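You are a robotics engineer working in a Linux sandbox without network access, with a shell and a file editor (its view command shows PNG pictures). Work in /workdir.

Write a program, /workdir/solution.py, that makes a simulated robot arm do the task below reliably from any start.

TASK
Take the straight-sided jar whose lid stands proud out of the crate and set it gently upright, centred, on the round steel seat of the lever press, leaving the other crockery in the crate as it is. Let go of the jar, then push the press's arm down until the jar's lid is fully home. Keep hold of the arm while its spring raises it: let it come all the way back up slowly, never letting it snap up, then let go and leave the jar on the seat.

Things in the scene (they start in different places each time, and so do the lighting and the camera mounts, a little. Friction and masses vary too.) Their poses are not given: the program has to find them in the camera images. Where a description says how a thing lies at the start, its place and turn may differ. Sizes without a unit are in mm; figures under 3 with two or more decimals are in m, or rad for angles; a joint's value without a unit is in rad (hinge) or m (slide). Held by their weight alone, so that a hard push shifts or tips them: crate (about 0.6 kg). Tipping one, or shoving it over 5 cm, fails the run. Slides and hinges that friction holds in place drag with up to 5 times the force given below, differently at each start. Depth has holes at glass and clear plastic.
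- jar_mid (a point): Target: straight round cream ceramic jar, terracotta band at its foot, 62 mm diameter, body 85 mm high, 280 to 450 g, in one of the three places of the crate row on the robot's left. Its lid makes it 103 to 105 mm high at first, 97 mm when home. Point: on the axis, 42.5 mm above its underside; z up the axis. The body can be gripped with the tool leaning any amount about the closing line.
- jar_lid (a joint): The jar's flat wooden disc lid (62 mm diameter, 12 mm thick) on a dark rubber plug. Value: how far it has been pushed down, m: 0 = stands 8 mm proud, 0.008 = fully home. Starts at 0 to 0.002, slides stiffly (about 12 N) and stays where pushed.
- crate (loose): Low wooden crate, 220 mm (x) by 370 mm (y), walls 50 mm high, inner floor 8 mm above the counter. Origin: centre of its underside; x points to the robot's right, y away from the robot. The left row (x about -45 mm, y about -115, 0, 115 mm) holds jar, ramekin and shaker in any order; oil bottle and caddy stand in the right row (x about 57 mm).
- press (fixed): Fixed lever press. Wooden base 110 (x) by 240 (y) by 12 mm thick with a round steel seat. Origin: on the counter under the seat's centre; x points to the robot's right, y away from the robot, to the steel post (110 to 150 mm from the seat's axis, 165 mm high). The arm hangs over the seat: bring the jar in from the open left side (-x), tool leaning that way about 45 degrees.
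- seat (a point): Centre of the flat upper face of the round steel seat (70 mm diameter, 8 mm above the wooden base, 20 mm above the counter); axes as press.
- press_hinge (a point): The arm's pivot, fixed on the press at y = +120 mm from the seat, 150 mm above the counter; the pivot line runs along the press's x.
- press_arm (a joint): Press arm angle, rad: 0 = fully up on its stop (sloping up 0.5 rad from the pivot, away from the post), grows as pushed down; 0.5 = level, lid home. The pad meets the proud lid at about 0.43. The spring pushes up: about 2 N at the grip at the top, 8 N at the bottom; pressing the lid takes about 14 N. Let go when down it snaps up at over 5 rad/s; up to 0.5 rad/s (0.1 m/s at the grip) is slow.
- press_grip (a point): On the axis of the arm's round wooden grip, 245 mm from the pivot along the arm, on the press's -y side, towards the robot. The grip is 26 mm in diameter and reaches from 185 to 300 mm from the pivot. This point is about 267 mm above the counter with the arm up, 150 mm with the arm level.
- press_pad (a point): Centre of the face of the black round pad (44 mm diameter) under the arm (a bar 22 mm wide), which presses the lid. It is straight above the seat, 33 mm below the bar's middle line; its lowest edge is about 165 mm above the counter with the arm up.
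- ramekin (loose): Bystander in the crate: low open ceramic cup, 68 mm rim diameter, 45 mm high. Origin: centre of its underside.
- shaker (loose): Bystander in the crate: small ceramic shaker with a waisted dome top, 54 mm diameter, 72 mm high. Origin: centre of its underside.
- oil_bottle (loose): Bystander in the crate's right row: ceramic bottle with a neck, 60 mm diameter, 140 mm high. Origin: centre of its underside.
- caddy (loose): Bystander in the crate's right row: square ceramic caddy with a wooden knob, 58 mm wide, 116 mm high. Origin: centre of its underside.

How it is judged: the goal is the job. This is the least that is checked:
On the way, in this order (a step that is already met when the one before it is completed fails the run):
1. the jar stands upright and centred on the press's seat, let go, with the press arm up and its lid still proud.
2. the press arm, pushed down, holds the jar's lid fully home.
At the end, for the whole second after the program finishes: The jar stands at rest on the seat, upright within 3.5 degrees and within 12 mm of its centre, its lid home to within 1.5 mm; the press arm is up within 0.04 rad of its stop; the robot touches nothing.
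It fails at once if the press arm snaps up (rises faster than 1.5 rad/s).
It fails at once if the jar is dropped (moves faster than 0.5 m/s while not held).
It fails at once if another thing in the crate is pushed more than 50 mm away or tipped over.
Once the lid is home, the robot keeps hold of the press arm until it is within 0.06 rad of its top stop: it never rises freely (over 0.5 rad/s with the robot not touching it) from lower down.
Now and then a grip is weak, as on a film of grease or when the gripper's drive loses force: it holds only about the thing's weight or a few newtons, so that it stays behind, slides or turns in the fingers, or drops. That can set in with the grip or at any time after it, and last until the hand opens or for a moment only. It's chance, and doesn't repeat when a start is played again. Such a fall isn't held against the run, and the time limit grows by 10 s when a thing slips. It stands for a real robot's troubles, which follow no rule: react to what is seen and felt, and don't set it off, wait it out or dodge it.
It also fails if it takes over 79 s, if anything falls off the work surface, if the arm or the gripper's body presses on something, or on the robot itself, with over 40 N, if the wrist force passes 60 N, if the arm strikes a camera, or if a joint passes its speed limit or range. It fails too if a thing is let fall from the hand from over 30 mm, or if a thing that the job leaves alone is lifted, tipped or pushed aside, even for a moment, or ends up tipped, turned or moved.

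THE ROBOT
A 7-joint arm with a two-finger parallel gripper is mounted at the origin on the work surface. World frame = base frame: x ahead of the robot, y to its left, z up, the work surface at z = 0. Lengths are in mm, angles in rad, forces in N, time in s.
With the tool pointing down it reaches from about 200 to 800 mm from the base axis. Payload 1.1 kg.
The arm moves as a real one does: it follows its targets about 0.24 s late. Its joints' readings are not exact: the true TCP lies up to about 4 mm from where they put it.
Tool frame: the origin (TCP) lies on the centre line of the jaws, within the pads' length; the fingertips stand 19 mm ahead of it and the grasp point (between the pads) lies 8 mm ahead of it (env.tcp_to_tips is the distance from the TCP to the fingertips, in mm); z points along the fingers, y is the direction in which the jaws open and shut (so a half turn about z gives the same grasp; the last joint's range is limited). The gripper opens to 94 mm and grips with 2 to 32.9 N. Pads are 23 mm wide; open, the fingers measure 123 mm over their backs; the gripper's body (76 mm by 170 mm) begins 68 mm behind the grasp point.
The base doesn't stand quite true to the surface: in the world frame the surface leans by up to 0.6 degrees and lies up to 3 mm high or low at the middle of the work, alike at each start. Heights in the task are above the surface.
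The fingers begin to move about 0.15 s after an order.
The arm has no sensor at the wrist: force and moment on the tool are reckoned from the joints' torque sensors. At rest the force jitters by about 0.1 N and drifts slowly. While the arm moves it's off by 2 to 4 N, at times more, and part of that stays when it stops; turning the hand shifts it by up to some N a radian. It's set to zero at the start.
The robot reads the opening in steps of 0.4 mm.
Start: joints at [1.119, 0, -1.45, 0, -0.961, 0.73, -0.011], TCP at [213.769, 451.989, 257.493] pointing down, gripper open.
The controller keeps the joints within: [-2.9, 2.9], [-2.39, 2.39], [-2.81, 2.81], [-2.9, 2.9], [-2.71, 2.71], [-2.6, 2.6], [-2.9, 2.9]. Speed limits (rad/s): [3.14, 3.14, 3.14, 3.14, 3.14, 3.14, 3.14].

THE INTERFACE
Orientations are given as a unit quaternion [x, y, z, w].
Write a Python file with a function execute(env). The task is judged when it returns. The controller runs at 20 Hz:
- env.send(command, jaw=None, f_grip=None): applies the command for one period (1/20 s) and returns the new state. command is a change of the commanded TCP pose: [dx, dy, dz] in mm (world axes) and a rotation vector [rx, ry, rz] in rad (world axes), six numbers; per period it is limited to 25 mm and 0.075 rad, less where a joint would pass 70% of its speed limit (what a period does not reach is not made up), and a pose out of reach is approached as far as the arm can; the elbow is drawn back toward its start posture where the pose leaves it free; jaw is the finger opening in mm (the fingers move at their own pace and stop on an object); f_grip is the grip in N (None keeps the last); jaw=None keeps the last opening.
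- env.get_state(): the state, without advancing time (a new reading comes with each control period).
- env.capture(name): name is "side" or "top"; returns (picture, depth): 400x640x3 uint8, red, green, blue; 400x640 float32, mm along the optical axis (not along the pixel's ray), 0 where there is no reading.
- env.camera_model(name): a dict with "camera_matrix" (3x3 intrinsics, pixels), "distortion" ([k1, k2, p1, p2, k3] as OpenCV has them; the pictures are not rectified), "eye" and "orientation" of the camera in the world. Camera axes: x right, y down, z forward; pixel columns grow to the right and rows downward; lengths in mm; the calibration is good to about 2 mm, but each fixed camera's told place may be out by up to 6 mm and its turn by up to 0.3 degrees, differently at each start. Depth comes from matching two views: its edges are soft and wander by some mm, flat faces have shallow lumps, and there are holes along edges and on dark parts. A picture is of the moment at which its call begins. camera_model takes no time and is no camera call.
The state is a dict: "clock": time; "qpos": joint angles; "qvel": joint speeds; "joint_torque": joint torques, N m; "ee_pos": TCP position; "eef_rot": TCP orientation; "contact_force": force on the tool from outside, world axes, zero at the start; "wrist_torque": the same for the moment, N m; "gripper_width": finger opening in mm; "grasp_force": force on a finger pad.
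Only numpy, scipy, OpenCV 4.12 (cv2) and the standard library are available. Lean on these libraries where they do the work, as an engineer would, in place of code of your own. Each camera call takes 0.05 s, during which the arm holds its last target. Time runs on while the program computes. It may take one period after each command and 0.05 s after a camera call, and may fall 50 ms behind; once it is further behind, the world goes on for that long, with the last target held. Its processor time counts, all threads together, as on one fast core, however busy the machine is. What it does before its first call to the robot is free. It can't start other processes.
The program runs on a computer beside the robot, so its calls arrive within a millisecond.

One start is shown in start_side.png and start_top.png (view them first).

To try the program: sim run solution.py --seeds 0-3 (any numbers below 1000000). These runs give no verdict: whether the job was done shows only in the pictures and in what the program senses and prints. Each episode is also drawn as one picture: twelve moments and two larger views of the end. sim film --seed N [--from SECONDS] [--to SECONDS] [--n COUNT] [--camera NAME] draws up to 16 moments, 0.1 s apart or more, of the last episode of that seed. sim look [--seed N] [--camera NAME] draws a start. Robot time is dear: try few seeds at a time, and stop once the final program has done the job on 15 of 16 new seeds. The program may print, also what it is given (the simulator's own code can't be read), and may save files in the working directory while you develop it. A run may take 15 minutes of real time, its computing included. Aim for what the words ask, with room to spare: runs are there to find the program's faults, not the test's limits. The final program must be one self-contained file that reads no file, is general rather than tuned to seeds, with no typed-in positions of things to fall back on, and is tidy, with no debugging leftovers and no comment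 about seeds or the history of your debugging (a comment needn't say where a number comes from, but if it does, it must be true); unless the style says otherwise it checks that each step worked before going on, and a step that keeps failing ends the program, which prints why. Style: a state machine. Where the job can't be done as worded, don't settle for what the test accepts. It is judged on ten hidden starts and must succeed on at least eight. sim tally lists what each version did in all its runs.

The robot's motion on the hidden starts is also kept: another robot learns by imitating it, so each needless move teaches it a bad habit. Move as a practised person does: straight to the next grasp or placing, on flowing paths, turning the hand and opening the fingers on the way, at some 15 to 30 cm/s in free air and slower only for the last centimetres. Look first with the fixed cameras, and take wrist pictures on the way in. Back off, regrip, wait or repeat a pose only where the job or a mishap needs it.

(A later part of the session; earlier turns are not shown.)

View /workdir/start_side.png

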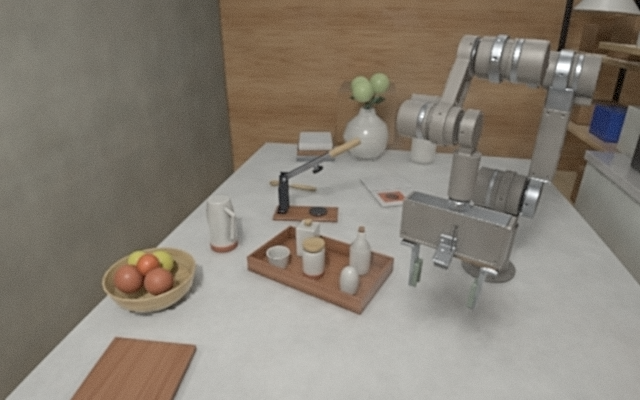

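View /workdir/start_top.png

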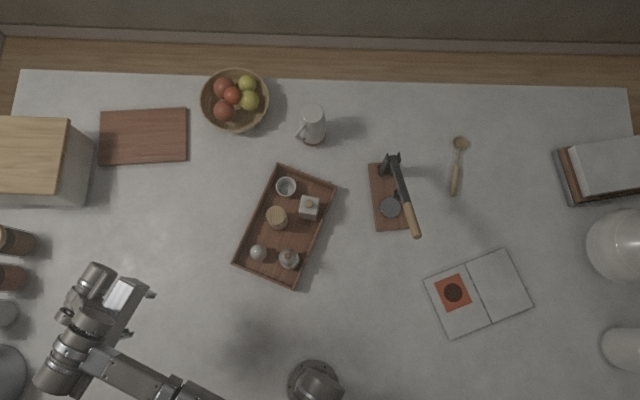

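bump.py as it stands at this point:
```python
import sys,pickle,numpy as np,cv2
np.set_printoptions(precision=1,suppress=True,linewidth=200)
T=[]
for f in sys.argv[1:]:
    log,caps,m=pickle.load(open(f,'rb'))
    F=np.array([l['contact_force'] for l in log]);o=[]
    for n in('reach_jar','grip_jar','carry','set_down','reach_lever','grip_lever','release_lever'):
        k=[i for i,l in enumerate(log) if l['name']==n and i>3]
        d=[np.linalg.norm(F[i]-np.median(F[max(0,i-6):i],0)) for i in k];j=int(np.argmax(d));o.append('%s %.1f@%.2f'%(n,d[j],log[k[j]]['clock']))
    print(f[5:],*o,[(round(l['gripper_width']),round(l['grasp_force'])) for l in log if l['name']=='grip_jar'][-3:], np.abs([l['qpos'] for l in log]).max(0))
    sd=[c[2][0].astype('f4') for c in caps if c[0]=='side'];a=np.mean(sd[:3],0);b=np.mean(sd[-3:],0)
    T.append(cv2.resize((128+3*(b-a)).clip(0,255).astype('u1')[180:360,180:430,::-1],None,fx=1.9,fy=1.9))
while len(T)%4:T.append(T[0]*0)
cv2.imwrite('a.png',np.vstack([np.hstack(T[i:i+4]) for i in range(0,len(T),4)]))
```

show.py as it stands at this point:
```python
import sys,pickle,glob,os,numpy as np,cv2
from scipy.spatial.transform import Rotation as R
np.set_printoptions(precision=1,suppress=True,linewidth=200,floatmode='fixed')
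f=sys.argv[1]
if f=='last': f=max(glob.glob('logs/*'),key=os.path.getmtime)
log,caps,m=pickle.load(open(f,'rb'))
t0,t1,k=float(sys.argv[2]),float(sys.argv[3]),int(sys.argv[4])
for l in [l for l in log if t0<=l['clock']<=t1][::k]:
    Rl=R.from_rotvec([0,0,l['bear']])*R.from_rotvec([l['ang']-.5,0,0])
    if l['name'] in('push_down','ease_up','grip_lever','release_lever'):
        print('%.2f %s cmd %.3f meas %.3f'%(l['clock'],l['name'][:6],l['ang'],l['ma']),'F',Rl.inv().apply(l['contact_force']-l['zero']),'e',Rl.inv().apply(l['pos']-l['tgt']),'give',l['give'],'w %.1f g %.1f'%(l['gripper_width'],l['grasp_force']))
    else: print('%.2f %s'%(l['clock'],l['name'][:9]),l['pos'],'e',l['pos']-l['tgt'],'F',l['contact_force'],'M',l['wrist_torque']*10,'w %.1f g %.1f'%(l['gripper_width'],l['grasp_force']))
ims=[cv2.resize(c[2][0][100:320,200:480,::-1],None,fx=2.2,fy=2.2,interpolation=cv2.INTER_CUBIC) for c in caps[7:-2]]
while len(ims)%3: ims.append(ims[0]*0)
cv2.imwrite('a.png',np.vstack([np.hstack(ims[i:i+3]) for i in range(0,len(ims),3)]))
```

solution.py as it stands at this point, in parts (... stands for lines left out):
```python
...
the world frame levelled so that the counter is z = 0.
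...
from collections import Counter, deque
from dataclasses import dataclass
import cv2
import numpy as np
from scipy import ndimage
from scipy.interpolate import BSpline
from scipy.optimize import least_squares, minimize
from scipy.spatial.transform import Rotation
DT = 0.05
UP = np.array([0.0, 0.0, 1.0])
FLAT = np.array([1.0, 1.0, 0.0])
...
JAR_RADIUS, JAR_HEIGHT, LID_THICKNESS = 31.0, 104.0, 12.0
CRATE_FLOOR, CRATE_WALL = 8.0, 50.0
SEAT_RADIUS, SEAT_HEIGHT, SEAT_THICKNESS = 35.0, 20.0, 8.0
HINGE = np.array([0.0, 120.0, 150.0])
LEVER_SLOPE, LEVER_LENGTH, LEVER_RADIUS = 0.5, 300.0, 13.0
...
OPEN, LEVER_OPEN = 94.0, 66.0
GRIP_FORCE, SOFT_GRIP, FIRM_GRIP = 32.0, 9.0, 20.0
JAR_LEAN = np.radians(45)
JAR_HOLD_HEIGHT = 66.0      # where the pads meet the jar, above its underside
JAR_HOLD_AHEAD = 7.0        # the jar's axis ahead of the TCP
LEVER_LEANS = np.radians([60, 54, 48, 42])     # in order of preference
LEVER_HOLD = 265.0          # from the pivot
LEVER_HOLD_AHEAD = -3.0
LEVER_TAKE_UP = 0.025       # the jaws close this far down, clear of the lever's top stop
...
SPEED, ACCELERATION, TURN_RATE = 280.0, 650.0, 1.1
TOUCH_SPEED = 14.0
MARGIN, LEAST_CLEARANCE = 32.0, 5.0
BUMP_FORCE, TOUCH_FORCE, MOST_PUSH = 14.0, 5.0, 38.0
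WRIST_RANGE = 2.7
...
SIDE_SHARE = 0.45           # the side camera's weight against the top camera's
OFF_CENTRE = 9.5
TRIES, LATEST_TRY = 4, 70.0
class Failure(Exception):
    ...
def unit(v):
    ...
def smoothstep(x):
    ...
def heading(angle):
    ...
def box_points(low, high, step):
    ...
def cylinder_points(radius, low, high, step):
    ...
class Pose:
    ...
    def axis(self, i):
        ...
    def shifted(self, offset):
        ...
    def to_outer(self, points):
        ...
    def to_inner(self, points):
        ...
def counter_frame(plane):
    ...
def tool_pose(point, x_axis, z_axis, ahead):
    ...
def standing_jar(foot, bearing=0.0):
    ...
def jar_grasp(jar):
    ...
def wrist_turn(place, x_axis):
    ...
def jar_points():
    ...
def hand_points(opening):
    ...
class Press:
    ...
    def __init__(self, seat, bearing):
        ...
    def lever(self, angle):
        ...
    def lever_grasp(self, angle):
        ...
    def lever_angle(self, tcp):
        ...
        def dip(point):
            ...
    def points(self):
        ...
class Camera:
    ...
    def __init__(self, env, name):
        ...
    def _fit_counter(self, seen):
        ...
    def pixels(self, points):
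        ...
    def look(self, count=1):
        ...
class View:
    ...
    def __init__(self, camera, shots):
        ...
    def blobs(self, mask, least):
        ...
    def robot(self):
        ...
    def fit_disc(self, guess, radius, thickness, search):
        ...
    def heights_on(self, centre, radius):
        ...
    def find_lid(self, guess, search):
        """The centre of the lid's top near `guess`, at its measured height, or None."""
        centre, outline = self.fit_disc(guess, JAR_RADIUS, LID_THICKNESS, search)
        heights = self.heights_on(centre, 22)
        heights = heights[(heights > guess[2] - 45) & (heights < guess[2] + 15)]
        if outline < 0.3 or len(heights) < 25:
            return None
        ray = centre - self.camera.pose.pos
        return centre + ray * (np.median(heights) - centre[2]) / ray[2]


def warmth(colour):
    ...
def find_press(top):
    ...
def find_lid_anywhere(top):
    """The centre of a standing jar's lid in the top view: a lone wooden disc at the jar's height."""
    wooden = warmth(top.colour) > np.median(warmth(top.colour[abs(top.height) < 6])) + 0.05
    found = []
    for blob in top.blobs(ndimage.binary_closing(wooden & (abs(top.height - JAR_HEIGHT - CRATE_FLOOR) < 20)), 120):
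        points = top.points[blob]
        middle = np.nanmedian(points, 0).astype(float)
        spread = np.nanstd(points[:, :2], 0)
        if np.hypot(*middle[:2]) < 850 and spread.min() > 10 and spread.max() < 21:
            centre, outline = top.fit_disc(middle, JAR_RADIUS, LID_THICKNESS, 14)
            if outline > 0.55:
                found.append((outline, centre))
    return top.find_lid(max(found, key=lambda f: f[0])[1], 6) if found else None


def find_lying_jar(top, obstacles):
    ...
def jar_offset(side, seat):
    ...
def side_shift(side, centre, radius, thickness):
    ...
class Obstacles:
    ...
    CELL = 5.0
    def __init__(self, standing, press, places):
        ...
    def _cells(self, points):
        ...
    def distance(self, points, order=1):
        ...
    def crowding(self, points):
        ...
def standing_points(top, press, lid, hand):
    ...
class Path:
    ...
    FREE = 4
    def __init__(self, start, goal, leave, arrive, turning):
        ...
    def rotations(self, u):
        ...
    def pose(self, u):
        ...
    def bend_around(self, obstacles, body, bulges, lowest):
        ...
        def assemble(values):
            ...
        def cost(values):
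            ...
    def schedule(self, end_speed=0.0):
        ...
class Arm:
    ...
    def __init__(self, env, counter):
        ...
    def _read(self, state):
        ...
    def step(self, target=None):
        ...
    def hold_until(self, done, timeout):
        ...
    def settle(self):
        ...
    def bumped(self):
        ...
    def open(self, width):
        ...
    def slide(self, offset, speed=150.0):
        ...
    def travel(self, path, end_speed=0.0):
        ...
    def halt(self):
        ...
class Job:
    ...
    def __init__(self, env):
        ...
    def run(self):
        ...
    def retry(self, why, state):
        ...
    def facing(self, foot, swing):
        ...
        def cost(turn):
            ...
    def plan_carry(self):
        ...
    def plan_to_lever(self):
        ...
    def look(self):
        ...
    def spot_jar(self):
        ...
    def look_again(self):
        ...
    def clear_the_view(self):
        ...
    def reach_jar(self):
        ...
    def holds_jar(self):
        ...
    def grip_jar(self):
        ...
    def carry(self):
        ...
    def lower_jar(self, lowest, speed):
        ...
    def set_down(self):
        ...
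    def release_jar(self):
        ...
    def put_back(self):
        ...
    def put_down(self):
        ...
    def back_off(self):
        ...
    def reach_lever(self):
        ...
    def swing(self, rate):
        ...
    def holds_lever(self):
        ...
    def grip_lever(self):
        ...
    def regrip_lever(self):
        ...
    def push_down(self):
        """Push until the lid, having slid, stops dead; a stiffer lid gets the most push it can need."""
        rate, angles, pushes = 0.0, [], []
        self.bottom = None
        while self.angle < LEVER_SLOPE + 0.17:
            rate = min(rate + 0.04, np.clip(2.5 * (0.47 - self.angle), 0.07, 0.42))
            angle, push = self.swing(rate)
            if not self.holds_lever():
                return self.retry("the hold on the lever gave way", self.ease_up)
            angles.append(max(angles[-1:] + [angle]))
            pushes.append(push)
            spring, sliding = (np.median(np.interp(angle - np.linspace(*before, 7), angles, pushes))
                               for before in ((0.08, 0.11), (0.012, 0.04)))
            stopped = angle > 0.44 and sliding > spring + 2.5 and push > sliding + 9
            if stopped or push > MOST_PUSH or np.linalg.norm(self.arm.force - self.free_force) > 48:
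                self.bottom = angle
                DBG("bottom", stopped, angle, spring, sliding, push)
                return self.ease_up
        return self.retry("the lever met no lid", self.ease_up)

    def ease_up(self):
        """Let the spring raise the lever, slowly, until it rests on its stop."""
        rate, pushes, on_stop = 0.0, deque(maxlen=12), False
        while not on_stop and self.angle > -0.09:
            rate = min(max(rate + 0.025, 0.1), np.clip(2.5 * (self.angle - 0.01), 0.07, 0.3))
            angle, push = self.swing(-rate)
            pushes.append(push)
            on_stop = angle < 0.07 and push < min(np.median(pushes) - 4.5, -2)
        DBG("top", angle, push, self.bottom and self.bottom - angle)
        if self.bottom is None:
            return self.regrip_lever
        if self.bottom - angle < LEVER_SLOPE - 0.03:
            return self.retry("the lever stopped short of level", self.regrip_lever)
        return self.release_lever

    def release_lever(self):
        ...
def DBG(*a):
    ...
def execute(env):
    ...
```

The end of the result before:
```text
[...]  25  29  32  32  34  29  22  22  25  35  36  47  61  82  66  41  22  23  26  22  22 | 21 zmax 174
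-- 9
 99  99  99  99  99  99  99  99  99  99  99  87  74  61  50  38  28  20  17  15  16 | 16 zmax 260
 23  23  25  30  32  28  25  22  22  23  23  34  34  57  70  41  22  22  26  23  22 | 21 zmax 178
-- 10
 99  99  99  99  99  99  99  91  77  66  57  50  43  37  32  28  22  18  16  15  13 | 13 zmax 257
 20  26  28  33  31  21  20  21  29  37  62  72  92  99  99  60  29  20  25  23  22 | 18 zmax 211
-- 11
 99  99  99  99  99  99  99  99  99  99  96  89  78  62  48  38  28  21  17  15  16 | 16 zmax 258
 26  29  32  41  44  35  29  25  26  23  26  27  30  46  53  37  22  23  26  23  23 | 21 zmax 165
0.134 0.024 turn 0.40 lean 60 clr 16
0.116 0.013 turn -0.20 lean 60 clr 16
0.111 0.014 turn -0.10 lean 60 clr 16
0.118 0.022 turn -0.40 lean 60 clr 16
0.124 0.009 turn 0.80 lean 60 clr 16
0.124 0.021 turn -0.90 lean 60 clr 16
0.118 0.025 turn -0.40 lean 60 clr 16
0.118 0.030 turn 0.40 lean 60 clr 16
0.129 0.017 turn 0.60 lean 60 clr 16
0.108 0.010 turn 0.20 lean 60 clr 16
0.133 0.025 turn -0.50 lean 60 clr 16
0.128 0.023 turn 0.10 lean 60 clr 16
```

```bash
cd /workdir; cat solution.py shim.py - > devrun.py <<'E'
_f=[0]
def FAULT(n,j,w,f):
    if _f[0]==0 and n=='carry' and np.linalg.norm((j.arm.pose.pos-j.press.seat)[:2])<300: _f[0]=1
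    if _f[0]==1 and w>0: _f[0]=2
    return (w or 66,f) if _f[0]==1 else (w,f)
E
sim run devrun.py --seeds 8-9 | grep -v "in hand"
```

```text
seed 8: ran (33.64 s, 0.29 s of it while the program computed)
  peaks (forces smoothed over 0.04 s; joint_speed as a share of its limit): {'wrist_N': 25.73, 'joint_speed': 0.47}
  printed:
    touch [ 1.2  0.8 -9.8] [-19.8  -8.2   0. ]
    on seat None 1.047
    11.0 s: the jar is not on the seat
    spotted [555.1 -35.8  -1.4] [ 0.  0. 10.]
    touch [ 1.3 -0.4 -0.4] [ 0.2 -1.5  0. ]
    on seat [2.2 3.4 0. ] 1.047
    bottom True 0.514 4.447 9.129 19.096
    top 0.009 -3.107 0.504
    32.1 s: the lid is home and the lever is up
    /workdir/logs/2864570807.pkl
seed 9: ran (33.05 s, 0.35 s of it while the program computed)
  peaks (forces smoothed over 0.04 s; joint_speed as a share of its limit): {'wrist_N': 42.75, 'joint_speed': 0.35}
  printed:
    touch [ 0.3  0.4 -9.7] [0. 0. 0.]
    on seat None 1.047
    10.4 s: the jar is not on the seat
    spotted [480.5 -91.8  -0.9] [ 0.  0. 10.]
    touch [ 3.4 -0.3  0.5] [-7.4 -0.3  0. ]
    on seat [ 5.3 -2.1  0. ] 1.047
    bottom True 0.482 10.902 16.299 26.954
    top -0.005 -3.051 0.487
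    31.5 s: the lid is home and the lever is up
    /workdir/logs/2863854550.pkl
seed 8 drawn, picture: /workdir/pics/film_24_8.png
seed 9 drawn, picture: /workdir/pics/film_24_9.png
2 run
```

View /workdir/pics/film_24_9.png

```bash
cd /workdir; python3 bump.py logs/2863854550.pkl logs/2864570807.pkl; python3 show.py logs/2863854550.pkl 23.2 30.6 2 | cut -c1-150
```

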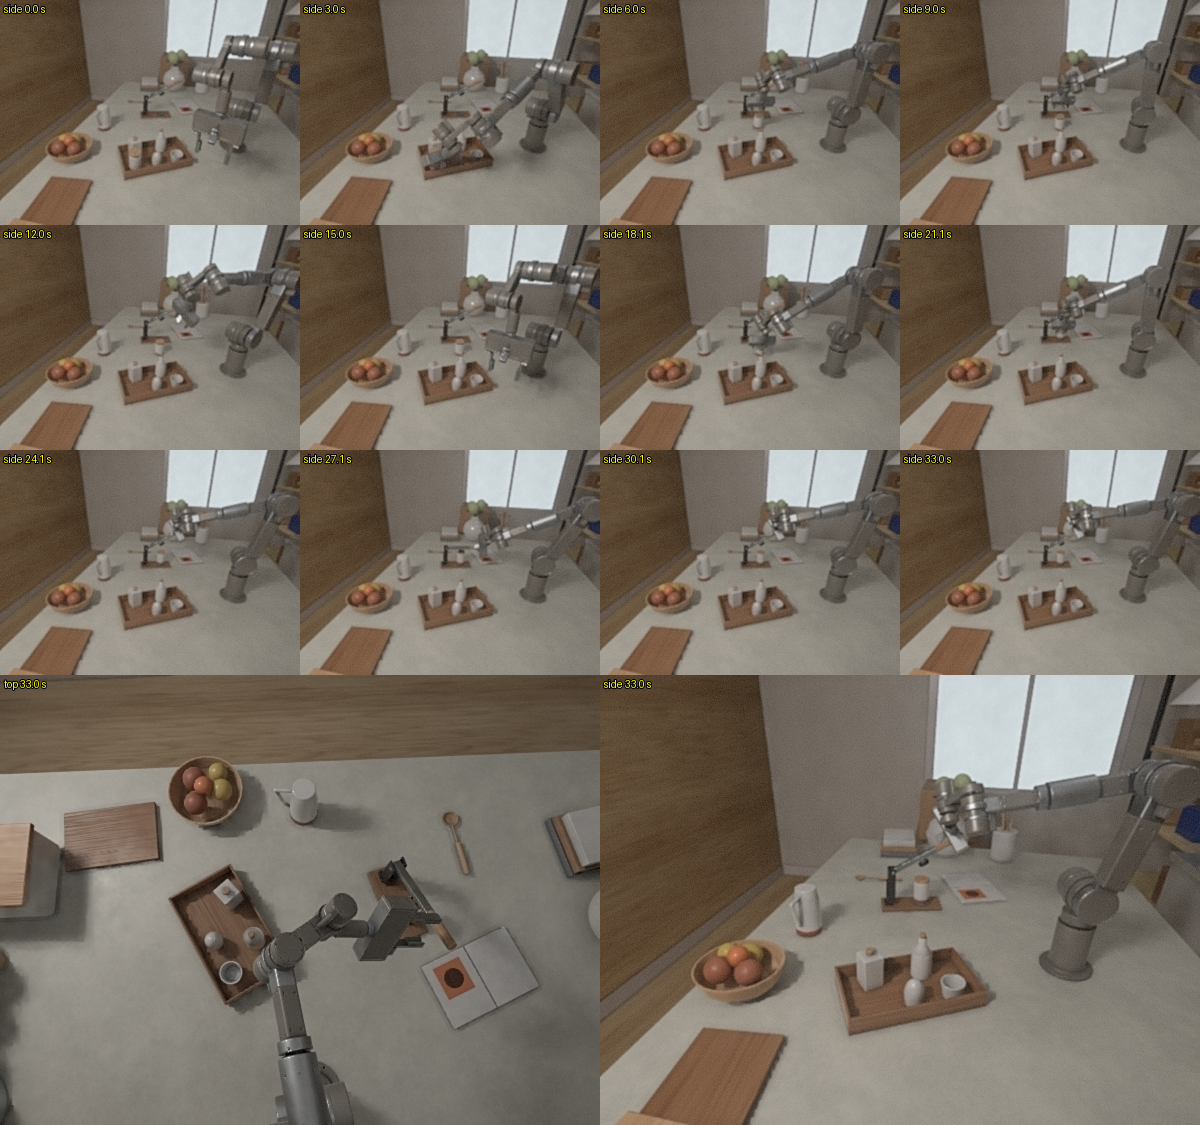

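```text
2863854550.pkl reach_jar 4.3@14.82 grip_jar 2.7@3.48 carry 6.0@18.62 set_down 8.7@20.98 reach_lever 3.7@21.32 grip_lever 7.7@24.52 release_lever 10.9@30.38 [(72, 0), (62, 0), (61, 32)] [1.1 0.6 2.5 1.3 1.2 0.9 1.5]
2864570807.pkl reach_jar 3.0@15.29 grip_jar 7.2@3.09 carry 7.2@18.94 set_down 8.2@21.24 reach_lever 3.6@21.59 grip_lever 3.0@24.79 release_lever 6.6@30.94 [(72, 0), (62, 1), (61, 32)] [1.1 1.  2.  1.1 1.1 1.4 1.3]
23.23 reach_lev [ 405.4 -261.0  269.6] e [  5.2  10.8 -15.8] F [-1.4  2.0 -1.6] M [4.0 1.8 2.2] w 65.8 g 0.0
23.32 reach_lev [ 402.1 -264.3  275.4] e [  7.1  19.8 -14.8] F [ 0.1  0.6 -1.1] M [4.6 1.4 0.4] w 65.8 g 0.0
23.43 reach_lev [ 399.9 -268.6  280.8] e [ 7.1 29.4 -7.7] F [ 0.1  1.5 -0.8] M [4.7 1.3 1.1] w 65.8 g 0.0
23.52 reach_lev [ 396.2 -277.5  284.2] e [ 3.7 35.7  1.6] F [-0.1  0.4 -0.1] M [ 5.1  0.9 -0.5] w 65.8 g 0.0
23.62 reach_lev [ 393.2 -291.0  285.7] e [ 0.5 32.8  8.0] F [-0.8  0.5 -0.2] M [4.7 0.4 0.6] w 65.8 g 0.0
23.73 reach_lev [ 392.8 -303.7  284.6] e [-0.1 27.5 10.5] F [-1.2  0.8 -0.2] M [4.8 0.1 1.0] w 65.8 g 0.0
23.82 reach_lev [ 393.7 -315.0  282.7] e [ 0.7 21.4 11.2] F [-1.9  0.7  0.4] M [ 4.8 -0.6  1.4] w 65.8 g 0.0
23.93 reach_lev [ 393.8 -324.5  278.9] e [ 0.6 14.7  8.8] F [-1.1  0.7  0.8] M [ 5.1 -0.9  1.0] w 65.8 g 0.0
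24.02 grip_l cmd 0.000 meas 0.004 F [ 0.1 -0.7  0.7] e [-8.0 -0.3  5.6] give [0.0 0.0 0.0] w 65.8 g 0.0
24.12 grip_l cmd 0.000 meas 0.014 F [-0.0 -0.2 -1.2] e [-4.0 -0.5  2.9] give [0.0 0.0 0.0] w 65.8 g 0.0
24.23 grip_l cmd 0.025 meas 0.019 F [-0.8 -0.3 -0.7] e [-1.9 -0.4  1.7] give [0.0 0.0 0.0] w 65.8 g 0.0
24.32 grip_l cmd 0.025 meas 0.020 F [-1.0 -0.4 -0.0] e [-1.0 -0.3  1.3] give [0.0 0.0 0.0] w 61.8 g 0.0
24.43 grip_l cmd 0.025 meas 0.021 F [-1.0 -0.2  0.1] e [-0.6 -0.2  1.1] give [0.0 0.0 0.0] w 43.9 g 0.0
24.52 grip_l cmd 0.025 meas 0.016 F [ 6.8  0.5 -0.6] e [ 0.5 -0.2  2.4] give [0.0 0.0 0.0] w 25.3 g 6.9
24.62 push_d cmd 0.027 meas 0.016 F [ 1.5 -0.5  1.3] e [ 0.5 -0.2  2.9] give [0.1 0.0 0.0] w 24.6 g 31.8
24.73 push_d cmd 0.037 meas 0.016 F [ 0.4 -1.8  1.9] e [ 0.5 -0.1  5.5] give [0.1 0.0 0.0] w 24.6 g 31.8
24.82 push_d cmd 0.055 meas 0.020 F [-0.0 -4.8  2.3] e [ 0.5 -0.0  9.4] give [0.1 0.0 0.0] w 24.6 g 31.7
24.93 push_d cmd 0.081 meas 0.035 F [-5.4 -7.7  3.5] e [ 0.5  0.1 12.2] give [ 0.1 -0.0  0.0] w 24.9 g 31.6
25.02 push_d cmd 0.115 meas 0.053 F [-4.7 -4.1  4.2] e [ 0.6  0.5 16.5] give [ 0.0 -0.2  0.0] w 24.9 g 31.6
25.12 push_d cmd 0.156 meas 0.075 F [-5.7 -3.7  5.6] e [ 0.6  0.9 21.4] give [ 0.0 -0.2  0.0] w 24.9 g 31.6
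25.23 push_d cmd 0.198 meas 0.105 F [-3.2 -3.8  6.2] e [ 0.6  1.3 24.5] give [-0.0 -0.2  0.0] w 24.9 g 31.6
25.32 push_d cmd 0.240 meas 0.142 F [ 0.5 -4.2  6.8] e [ 0.6  1.6 25.9] give [-0.0 -0.2  0.0] w 24.9 g 31.8
25.43 push_d cmd 0.282 meas 0.182 F [ 4.2 -3.0  6.8] e [ 0.6  1.8 26.4] give [-0.0 -0.2  0.0] w 24.9 g 31.9
25.52 push_d cmd 0.324 meas 0.222 F [ 3.3 -2.2  7.7] e [ 0.6  2.1 26.8] give [-0.0 -0.2  0.0] w 24.9 g 31.9
25.62 push_d cmd 0.358 meas 0.263 F [ 1.3 -1.4  9.3] e [ 0.6  2.1 25.1] give [-0.0 -0.2  0.0] w 24.9 g 31.9
25.73 push_d cmd 0.384 meas 0.301 F [ 3.6 -0.1  9.3] e [ 0.6  2.1 21.9] give [-0.0 -0.2  0.0] w 24.9 g 31.9
25.82 push_d cmd 0.404 meas 0.335 F [ 2.1 -1.4  8.8] e [ 0.6  2.0 18.2] give [-0.0 -0.2  0.0] w 24.9 g 31.9
25.93 push_d cmd 0.420 meas 0.363 F [2.8 0.0 8.4] e [ 0.6  2.0 15.0] give [-0.0 -0.2  0.0] w 24.9 g 31.9
26.02 push_d cmd 0.432 meas 0.385 F [3.5 0.2 9.7] e [ 0.6  2.0 12.2] give [-0.0 -0.2  0.0] w 24.9 g 31.9
26.12 push_d cmd 0.441 meas 0.403 F [3.0 0.7 9.2] e [ 0.6  2.1 10.0] give [-0.0 -0.2  0.0] w 24.9 g 31.9
26.23 push_d cmd 0.448 meas 0.416 F [ 3.3  0.9 10.6] e [0.6 2.1 8.4] give [-0.0 -0.2  0.0] w 24.9 g 31.9
26.32 push_d cmd 0.455 meas 0.427 F [ 3.3  1.0 10.7] e [0.6 2.1 7.4] give [-0.0 -0.2  0.0] w 24.9 g 31.9
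26.43 push_d cmd 0.462 meas 0.435 F [ 2.9  1.6 10.6] e [0.6 2.2 7.0] give [-0.0 -0.2  0.0] w 24.9 g 31.9
26.52 push_d cmd 0.469 meas 0.440 F [-4.1  0.8 14.6] e [0.7 2.3 7.5] give [-0.0 -0.2  0.0] w 24.9 g 31.4
26.62 push_d cmd 0.476 meas 0.447 F [-3.5 -0.2 14.5] e [0.7 2.3 7.6] give [-0.0 -0.2  0.0] w 24.9 g 31.4
26.73 push_d cmd 0.483 meas 0.454 F [-3.4 -0.3 14.9] e [0.7 2.3 7.6] give [-0.0 -0.2  0.0] w 24.9 g 31.4
26.82 push_d cmd 0.490 meas 0.461 F [-4.1 -0.2 15.5] e [0.7 2.4 7.6] give [-0.0 -0.2  0.0] w 24.9 g 31.4
26.93 push_d cmd 0.497 meas 0.468 F [-4.8 -0.1 15.2] e [0.7 2.5 7.6] give [-0.0 -0.2  0.0] w 24.9 g 31.4
27.02 push_d cmd 0.504 meas 0.475 F [-4.8 -0.9 16.4] e [0.7 2.5 7.7] give [-0.0 -0.2  0.0] w 24.9 g 31.4
27.12 push_d cmd 0.511 meas 0.481 F [-5.7  0.1 17.8] e [0.7 2.6 7.8] give [-0.0 -0.2  0.0] w 24.9 g 31.3
27.23 ease_u cmd 0.509 meas 0.483 F [-26.4  -3.4  31.0] e [1.4 2.5 6.9] give [-0.5 -0.2  0.0] w 24.6 g 30.0
27.32 ease_u cmd 0.495 meas 0.483 F [-30.8  -4.8  33.5] e [2.7 2.5 3.2] give [-1.7 -0.2  0.0] w 24.6 g 29.8
27.43 ease_u cmd 0.477 meas 0.483 F [-23.4  -4.0  25.0] e [ 3.9  2.5 -1.6] give [-2.9 -0.2  0.0] w 24.6 g 30.4
27.52 ease_u cmd 0.453 meas 0.483 F [-5.9  2.5 20.4] e [ 4.7  2.6 -7.8] give [-3.9 -0.2  0.0] w 24.9 g 31.5
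27.62 ease_u cmd 0.424 meas 0.473 F [12.4  6.2 11.4] e [  4.3   2.8 -12.8] give [-3.7 -0.1  0.0] w 24.9 g 32.8
27.73 ease_u cmd 0.394 meas 0.450 F [13.8  6.8  8.8] e [  3.7   2.6 -14.7] give [-3.1  0.0  0.0] w 24.9 g 32.8
27.82 ease_u cmd 0.364 meas 0.423 F [12.9  5.1  7.2] e [  3.1   2.3 -15.4] give [-2.5  0.2  0.0] w 24.9 g 32.6
27.93 ease_u cmd 0.334 meas 0.393 F [10.3  4.0  6.8] e [  2.6   2.1 -15.5] give [-2.0  0.2  0.0] w 24.6 g 32.4
28.02 ease_u cmd 0.304 meas 0.367 F [4.9 3.7 5.5] e [  2.4   2.0 -16.6] give [-1.7  0.2  0.0] w 24.6 g 32.3
28.12 ease_u cmd 0.274 meas 0.341 F [2.1 3.2 6.1] e [  2.4   1.9 -17.6] give [-1.7  0.2  0.0] w 24.6 g 32.2
28.23 ease_u cmd 0.244 meas 0.314 F [0.4 2.2 6.2] e [  2.4   1.7 -18.4] give [-1.7  0.2  0.0] w 24.9 g 32.1
28.32 ease_u cmd 0.214 meas 0.286 F [-2.1  2.5  6.7] e [  2.4   1.6 -18.9] give [-1.7  0.2  0.0] w 24.9 g 32.0
28.43 ease_u cmd 0.184 meas 0.257 F [-3.1  1.9  6.8] e [  2.4   1.5 -19.3] give [-1.7  0.2  0.0] w 24.9 g 32.0
28.52 ease_u cmd 0.154 meas 0.229 F [-4.2  2.5  5.1] e [  2.4   1.3 -19.6] give [-1.7  0.2  0.0] w 24.9 g 32.0
28.62 ease_u cmd 0.124 meas 0.200 F [-4.9  2.0  4.6] e [  2.4   1.2 -20.0] give [-1.7  0.2  0.0] w 24.9 g 31.9
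28.73 ease_u cmd 0.097 meas 0.171 F [-3.7  0.7  3.8] e [  2.4   1.1 -19.5] give [-1.7  0.2  0.0] w 24.9 g 31.9
28.82 ease_u cmd 0.077 meas 0.143 F [-4.9  0.3  4.1] e [  2.4   0.7 -17.5] give [-1.8  0.2  0.0] w 24.9 g 31.9
28.93 ease_u cmd 0.061 meas 0.118 F [-5.4  0.4  2.2] e [  2.4   0.5 -15.0] give [-1.8  0.2  0.0] w 24.9 g 31.9
29.02 ease_u cmd 0.049 meas 0.097 F [-5.4  0.4  3.1] e [  2.4   0.2 -12.5] give [-1.8  0.2  0.0] w 24.9 g 31.9
29.12 ease_u cmd 0.040 meas 0.079 F [-4.0  1.2  3.7] e [  2.5   0.1 -10.4] give [-1.8  0.2  0.0] w 24.9 g 31.9
29.23 ease_u cmd 0.033 meas 0.066 F [-4.1  0.1  4.0] e [ 2.4 -0.0 -8.7] give [-1.8  0.2  0.0] w 24.9 g 32.0
29.32 ease_u cmd 0.026 meas 0.054 F [2.0 1.1 2.7] e [ 2.4 -0.1 -7.4] give [-1.8  0.2  0.0] w 24.9 g 32.3
29.43 ease_u cmd 0.019 meas 0.040 F [10.1  1.6  2.0] e [ 2.2 -0.2 -5.5] give [-1.7  0.2  0.0] w 24.9 g 32.5
29.52 ease_u cmd 0.012 meas 0.032 F [10.5  0.3  2.1] e [ 1.8 -0.3 -5.3] give [-1.3  0.2  0.0] w 24.9 g 32.6
29.62 ease_u cmd 0.005 meas 0.025 F [10.3  0.5  3.1] e [ 1.4 -0.3 -5.5] give [-0.9  0.2  0.0] w 24.9 g 32.5
29.73 ease_u cmd -0.002 meas 0.019 F [ 6.0 -0.2  2.4] e [ 1.2 -0.3 -5.7] give [-0.6  0.2  0.0] w 24.9 g 32.4
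29.82 ease_u cmd -0.009 meas 0.013 F [ 3.0 -0.5  2.1] e [ 1.1 -0.3 -6.0] give [-0.6  0.2  0.0] w 24.9 g 32.3
29.93 ease_u cmd -0.016 meas 0.005 F [ 6.9 -1.3  2.1] e [ 1.1 -0.3 -5.7] give [-0.6  0.2  0.0] w 24.9 g 32.4
30.02 ease_u cmd -0.023 meas -0.002 F [6.4 0.4 2.0] e [ 1.0 -0.4 -5.7] give [-0.5  0.2  0.0] w 24.9 g 32.4
30.12 ease_u cmd -0.030 meas -0.004 F [ 8.5  1.3 -3.0] e [ 0.8 -0.4 -6.9] give [-0.3  0.2  0.0] w 24.9 g 32.8
30.23 releas cmd -0.034 meas -0.005 F [ 9.0  2.2 -5.8] e [ 0.6 -0.4 -7.5] give [-0.2  0.2  0.0] w 24.9 g 33.2
30.32 releas cmd -0.034 meas -0.006 F [ 8.8  3.0 -8.9] e [ 0.6 -0.4 -7.2] give [-0.2  0.2  0.0] w 24.9 g 33.3
30.43 releas cmd -0.034 meas -0.011 F [-0.3 -0.9 -1.2] e [ 0.1 -1.8 -6.1] give [-0.2  0.2  0.0] w 37.6 g 0.0
30.52 releas cmd -0.034 meas -0.021 F [-0.1 -1.2 -1.3] e [-0.2 -1.0 -3.3] give [-0.2  0.2  0.0] w 56.9 g 0.0
```

```bash
cd /workdir; cat > ed.py <<'E'
s=open('solution.py').read()
def rep(a,b):
    global s
    assert s.count(a)==1,a
    s=s.replace(a,b)
rep('''        rate, angles, pushes = 0.0, [], []
''','''        rate, load, angles, pushes = 0.0, 0.0, [], []
''')
rep('''np.clip(2.5 * (0.47 - self.angle), 0.07, 0.42))
            angle, push = self.swing(rate)
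''','''np.clip(2.5 * (0.47 - self.angle), 0.065 if load < 24 else 0.03, 0.42))
            angle, push = self.swing(rate)
            load = np.linalg.norm(self.arm.force - self.free_force)
''')
rep("push > sliding + 9","push > sliding + 7")
rep('''or np.linalg.norm(self.arm.force - self.free_force) > 48:
                self.bottom = angle
''','''or load > MOST_PUSH + 8:
                self.bottom = self.angle = angle
''')
rep("rate = min(max(rate + 0.025, 0.1), np.clip","rate = min(rate + 0.03, np.clip")
rep("if outline < 0.3 or len(heights) < 25:","if outline < 0.4 or len(heights) < 25 or abs(centre - guess).max() >= search:")
rep("key=lambda f: f[0])[1], 6)","key=lambda f: f[0])[1], 10)")
open('solution.py','w').write(s)
E
python3 ed.py
mk(){ cat solution.py shim.py - > devrun.py <<E
_f=[0]
def FAULT(n,j,w,f):
    if (_f[0]==0 and n=='carry' and $1) or _f[0]>0: _f[0]+=1
    return (74,f) if 0<_f[0]<=4 else (w,f)
E
}; mk "np.linalg.norm((j.arm.pose.pos-j.path.start.pos)[:2])>125"; sim run devrun.py --seeds 2-4 | grep -v "in hand"
```

```text
seed 2: ran (8.32 s, 0.37 s of it while the program computed)
  peaks (forces smoothed over 0.04 s; joint_speed as a share of its limit): {'wrist_N': 4.97, 'joint_speed': 0.3}
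  printed:
    5.1 s: the jar slipped out of the hand
    spotted [476.3  12.2  -2.4] [ 0.  0. 10.]
    Stopped: there is no clear path (the best leaves 2 mm)
    /workdir/logs/2903618578.pkl
seed 3: ran (10.27 s, 0.62 s of it while the program computed)
  peaks (forces smoothed over 0.04 s; joint_speed as a share of its limit): {'wrist_N': 4.8, 'joint_speed': 0.37}
  printed:
    4.9 s: the jar slipped out of the hand
    spotted [600.3 -18.4  29.1] [8. 6. 0.]
    spotted [610.  -30.1  28.7] [8.1 5.8 0. ]
    spotted [614.2 -34.   29.4] [8.3 5.6 0. ]
    spotted [607.5 -27.2  28.7] [8.  5.9 0. ]
    spotted [601.3 -22.1  28.8] [8.2 5.7 0. ]
    spotted [604.  -24.9  29. ] [8.  5.9 0. ]
    spotted [606.9 -25.1  28.8] [8. 6. 0.]
    Stopped: there is no clear path (the best leaves 0 mm)
    /workdir/logs/2907770796.pkl
seed 4: stopped at 10.86 s: the arm or the gripper's body pressed on something with over 40 N (arm base on jar_lid_c0) (10.86 s, 0.25 s of it while the program computed)
  peaks (forces smoothed over 0.04 s; joint_speed as a share of its limit): {'wrist_N': 42.73, 'joint_speed': 0.71}
  printed:
    4.8 s: the jar slipped out of the hand
    spotted [333.4  51.4  28.5] [-3.4 -9.4 -0. ]
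    spotted [283.4  68.1  30.3] [-3.5 -9.4 -0. ]
    spotted [240.3  83.9  29.2] [-3.5 -9.4  0. ]
    spotted [203.   98.1  30.8] [-3.5 -9.4  0. ]
    spotted [170.6 111.3  29.5] [-3.4 -9.4  0. ]
    spotted [140.6 120.1  30.4] [-3.5 -9.4  0. ]
    spotted [126.8 124.4  29.6] [-4.2 -9.1  0. ]
    spotted [128.  123.3  29.5] [-4.5 -8.9  0. ]
seed 2 drawn, picture: /workdir/pics/film_27_2.png
seed 3 drawn, picture: /workdir/pics/film_27_3.png
seed 4 drawn, picture: /workdir/pics/film_27_4.png
3 run
```

```bash
cd /workdir; python3 -c "
import cv2,numpy as np
cv2.imwrite('a.png',np.vstack([cv2.imread('pics/film_27_%d.png'%i)[675:] for i in (2,3,4)]))"; python3 show.py logs/2903618578.pkl 4.5 7 3 >/dev/null; python3 -c "
import cv2,numpy as np
cv2.imwrite('a.png',np.vstack([cv2.imread('pics/film_27_%d.png'%i)[675:] for i in (2,3,4)]))"
```

View /workdir/a.png

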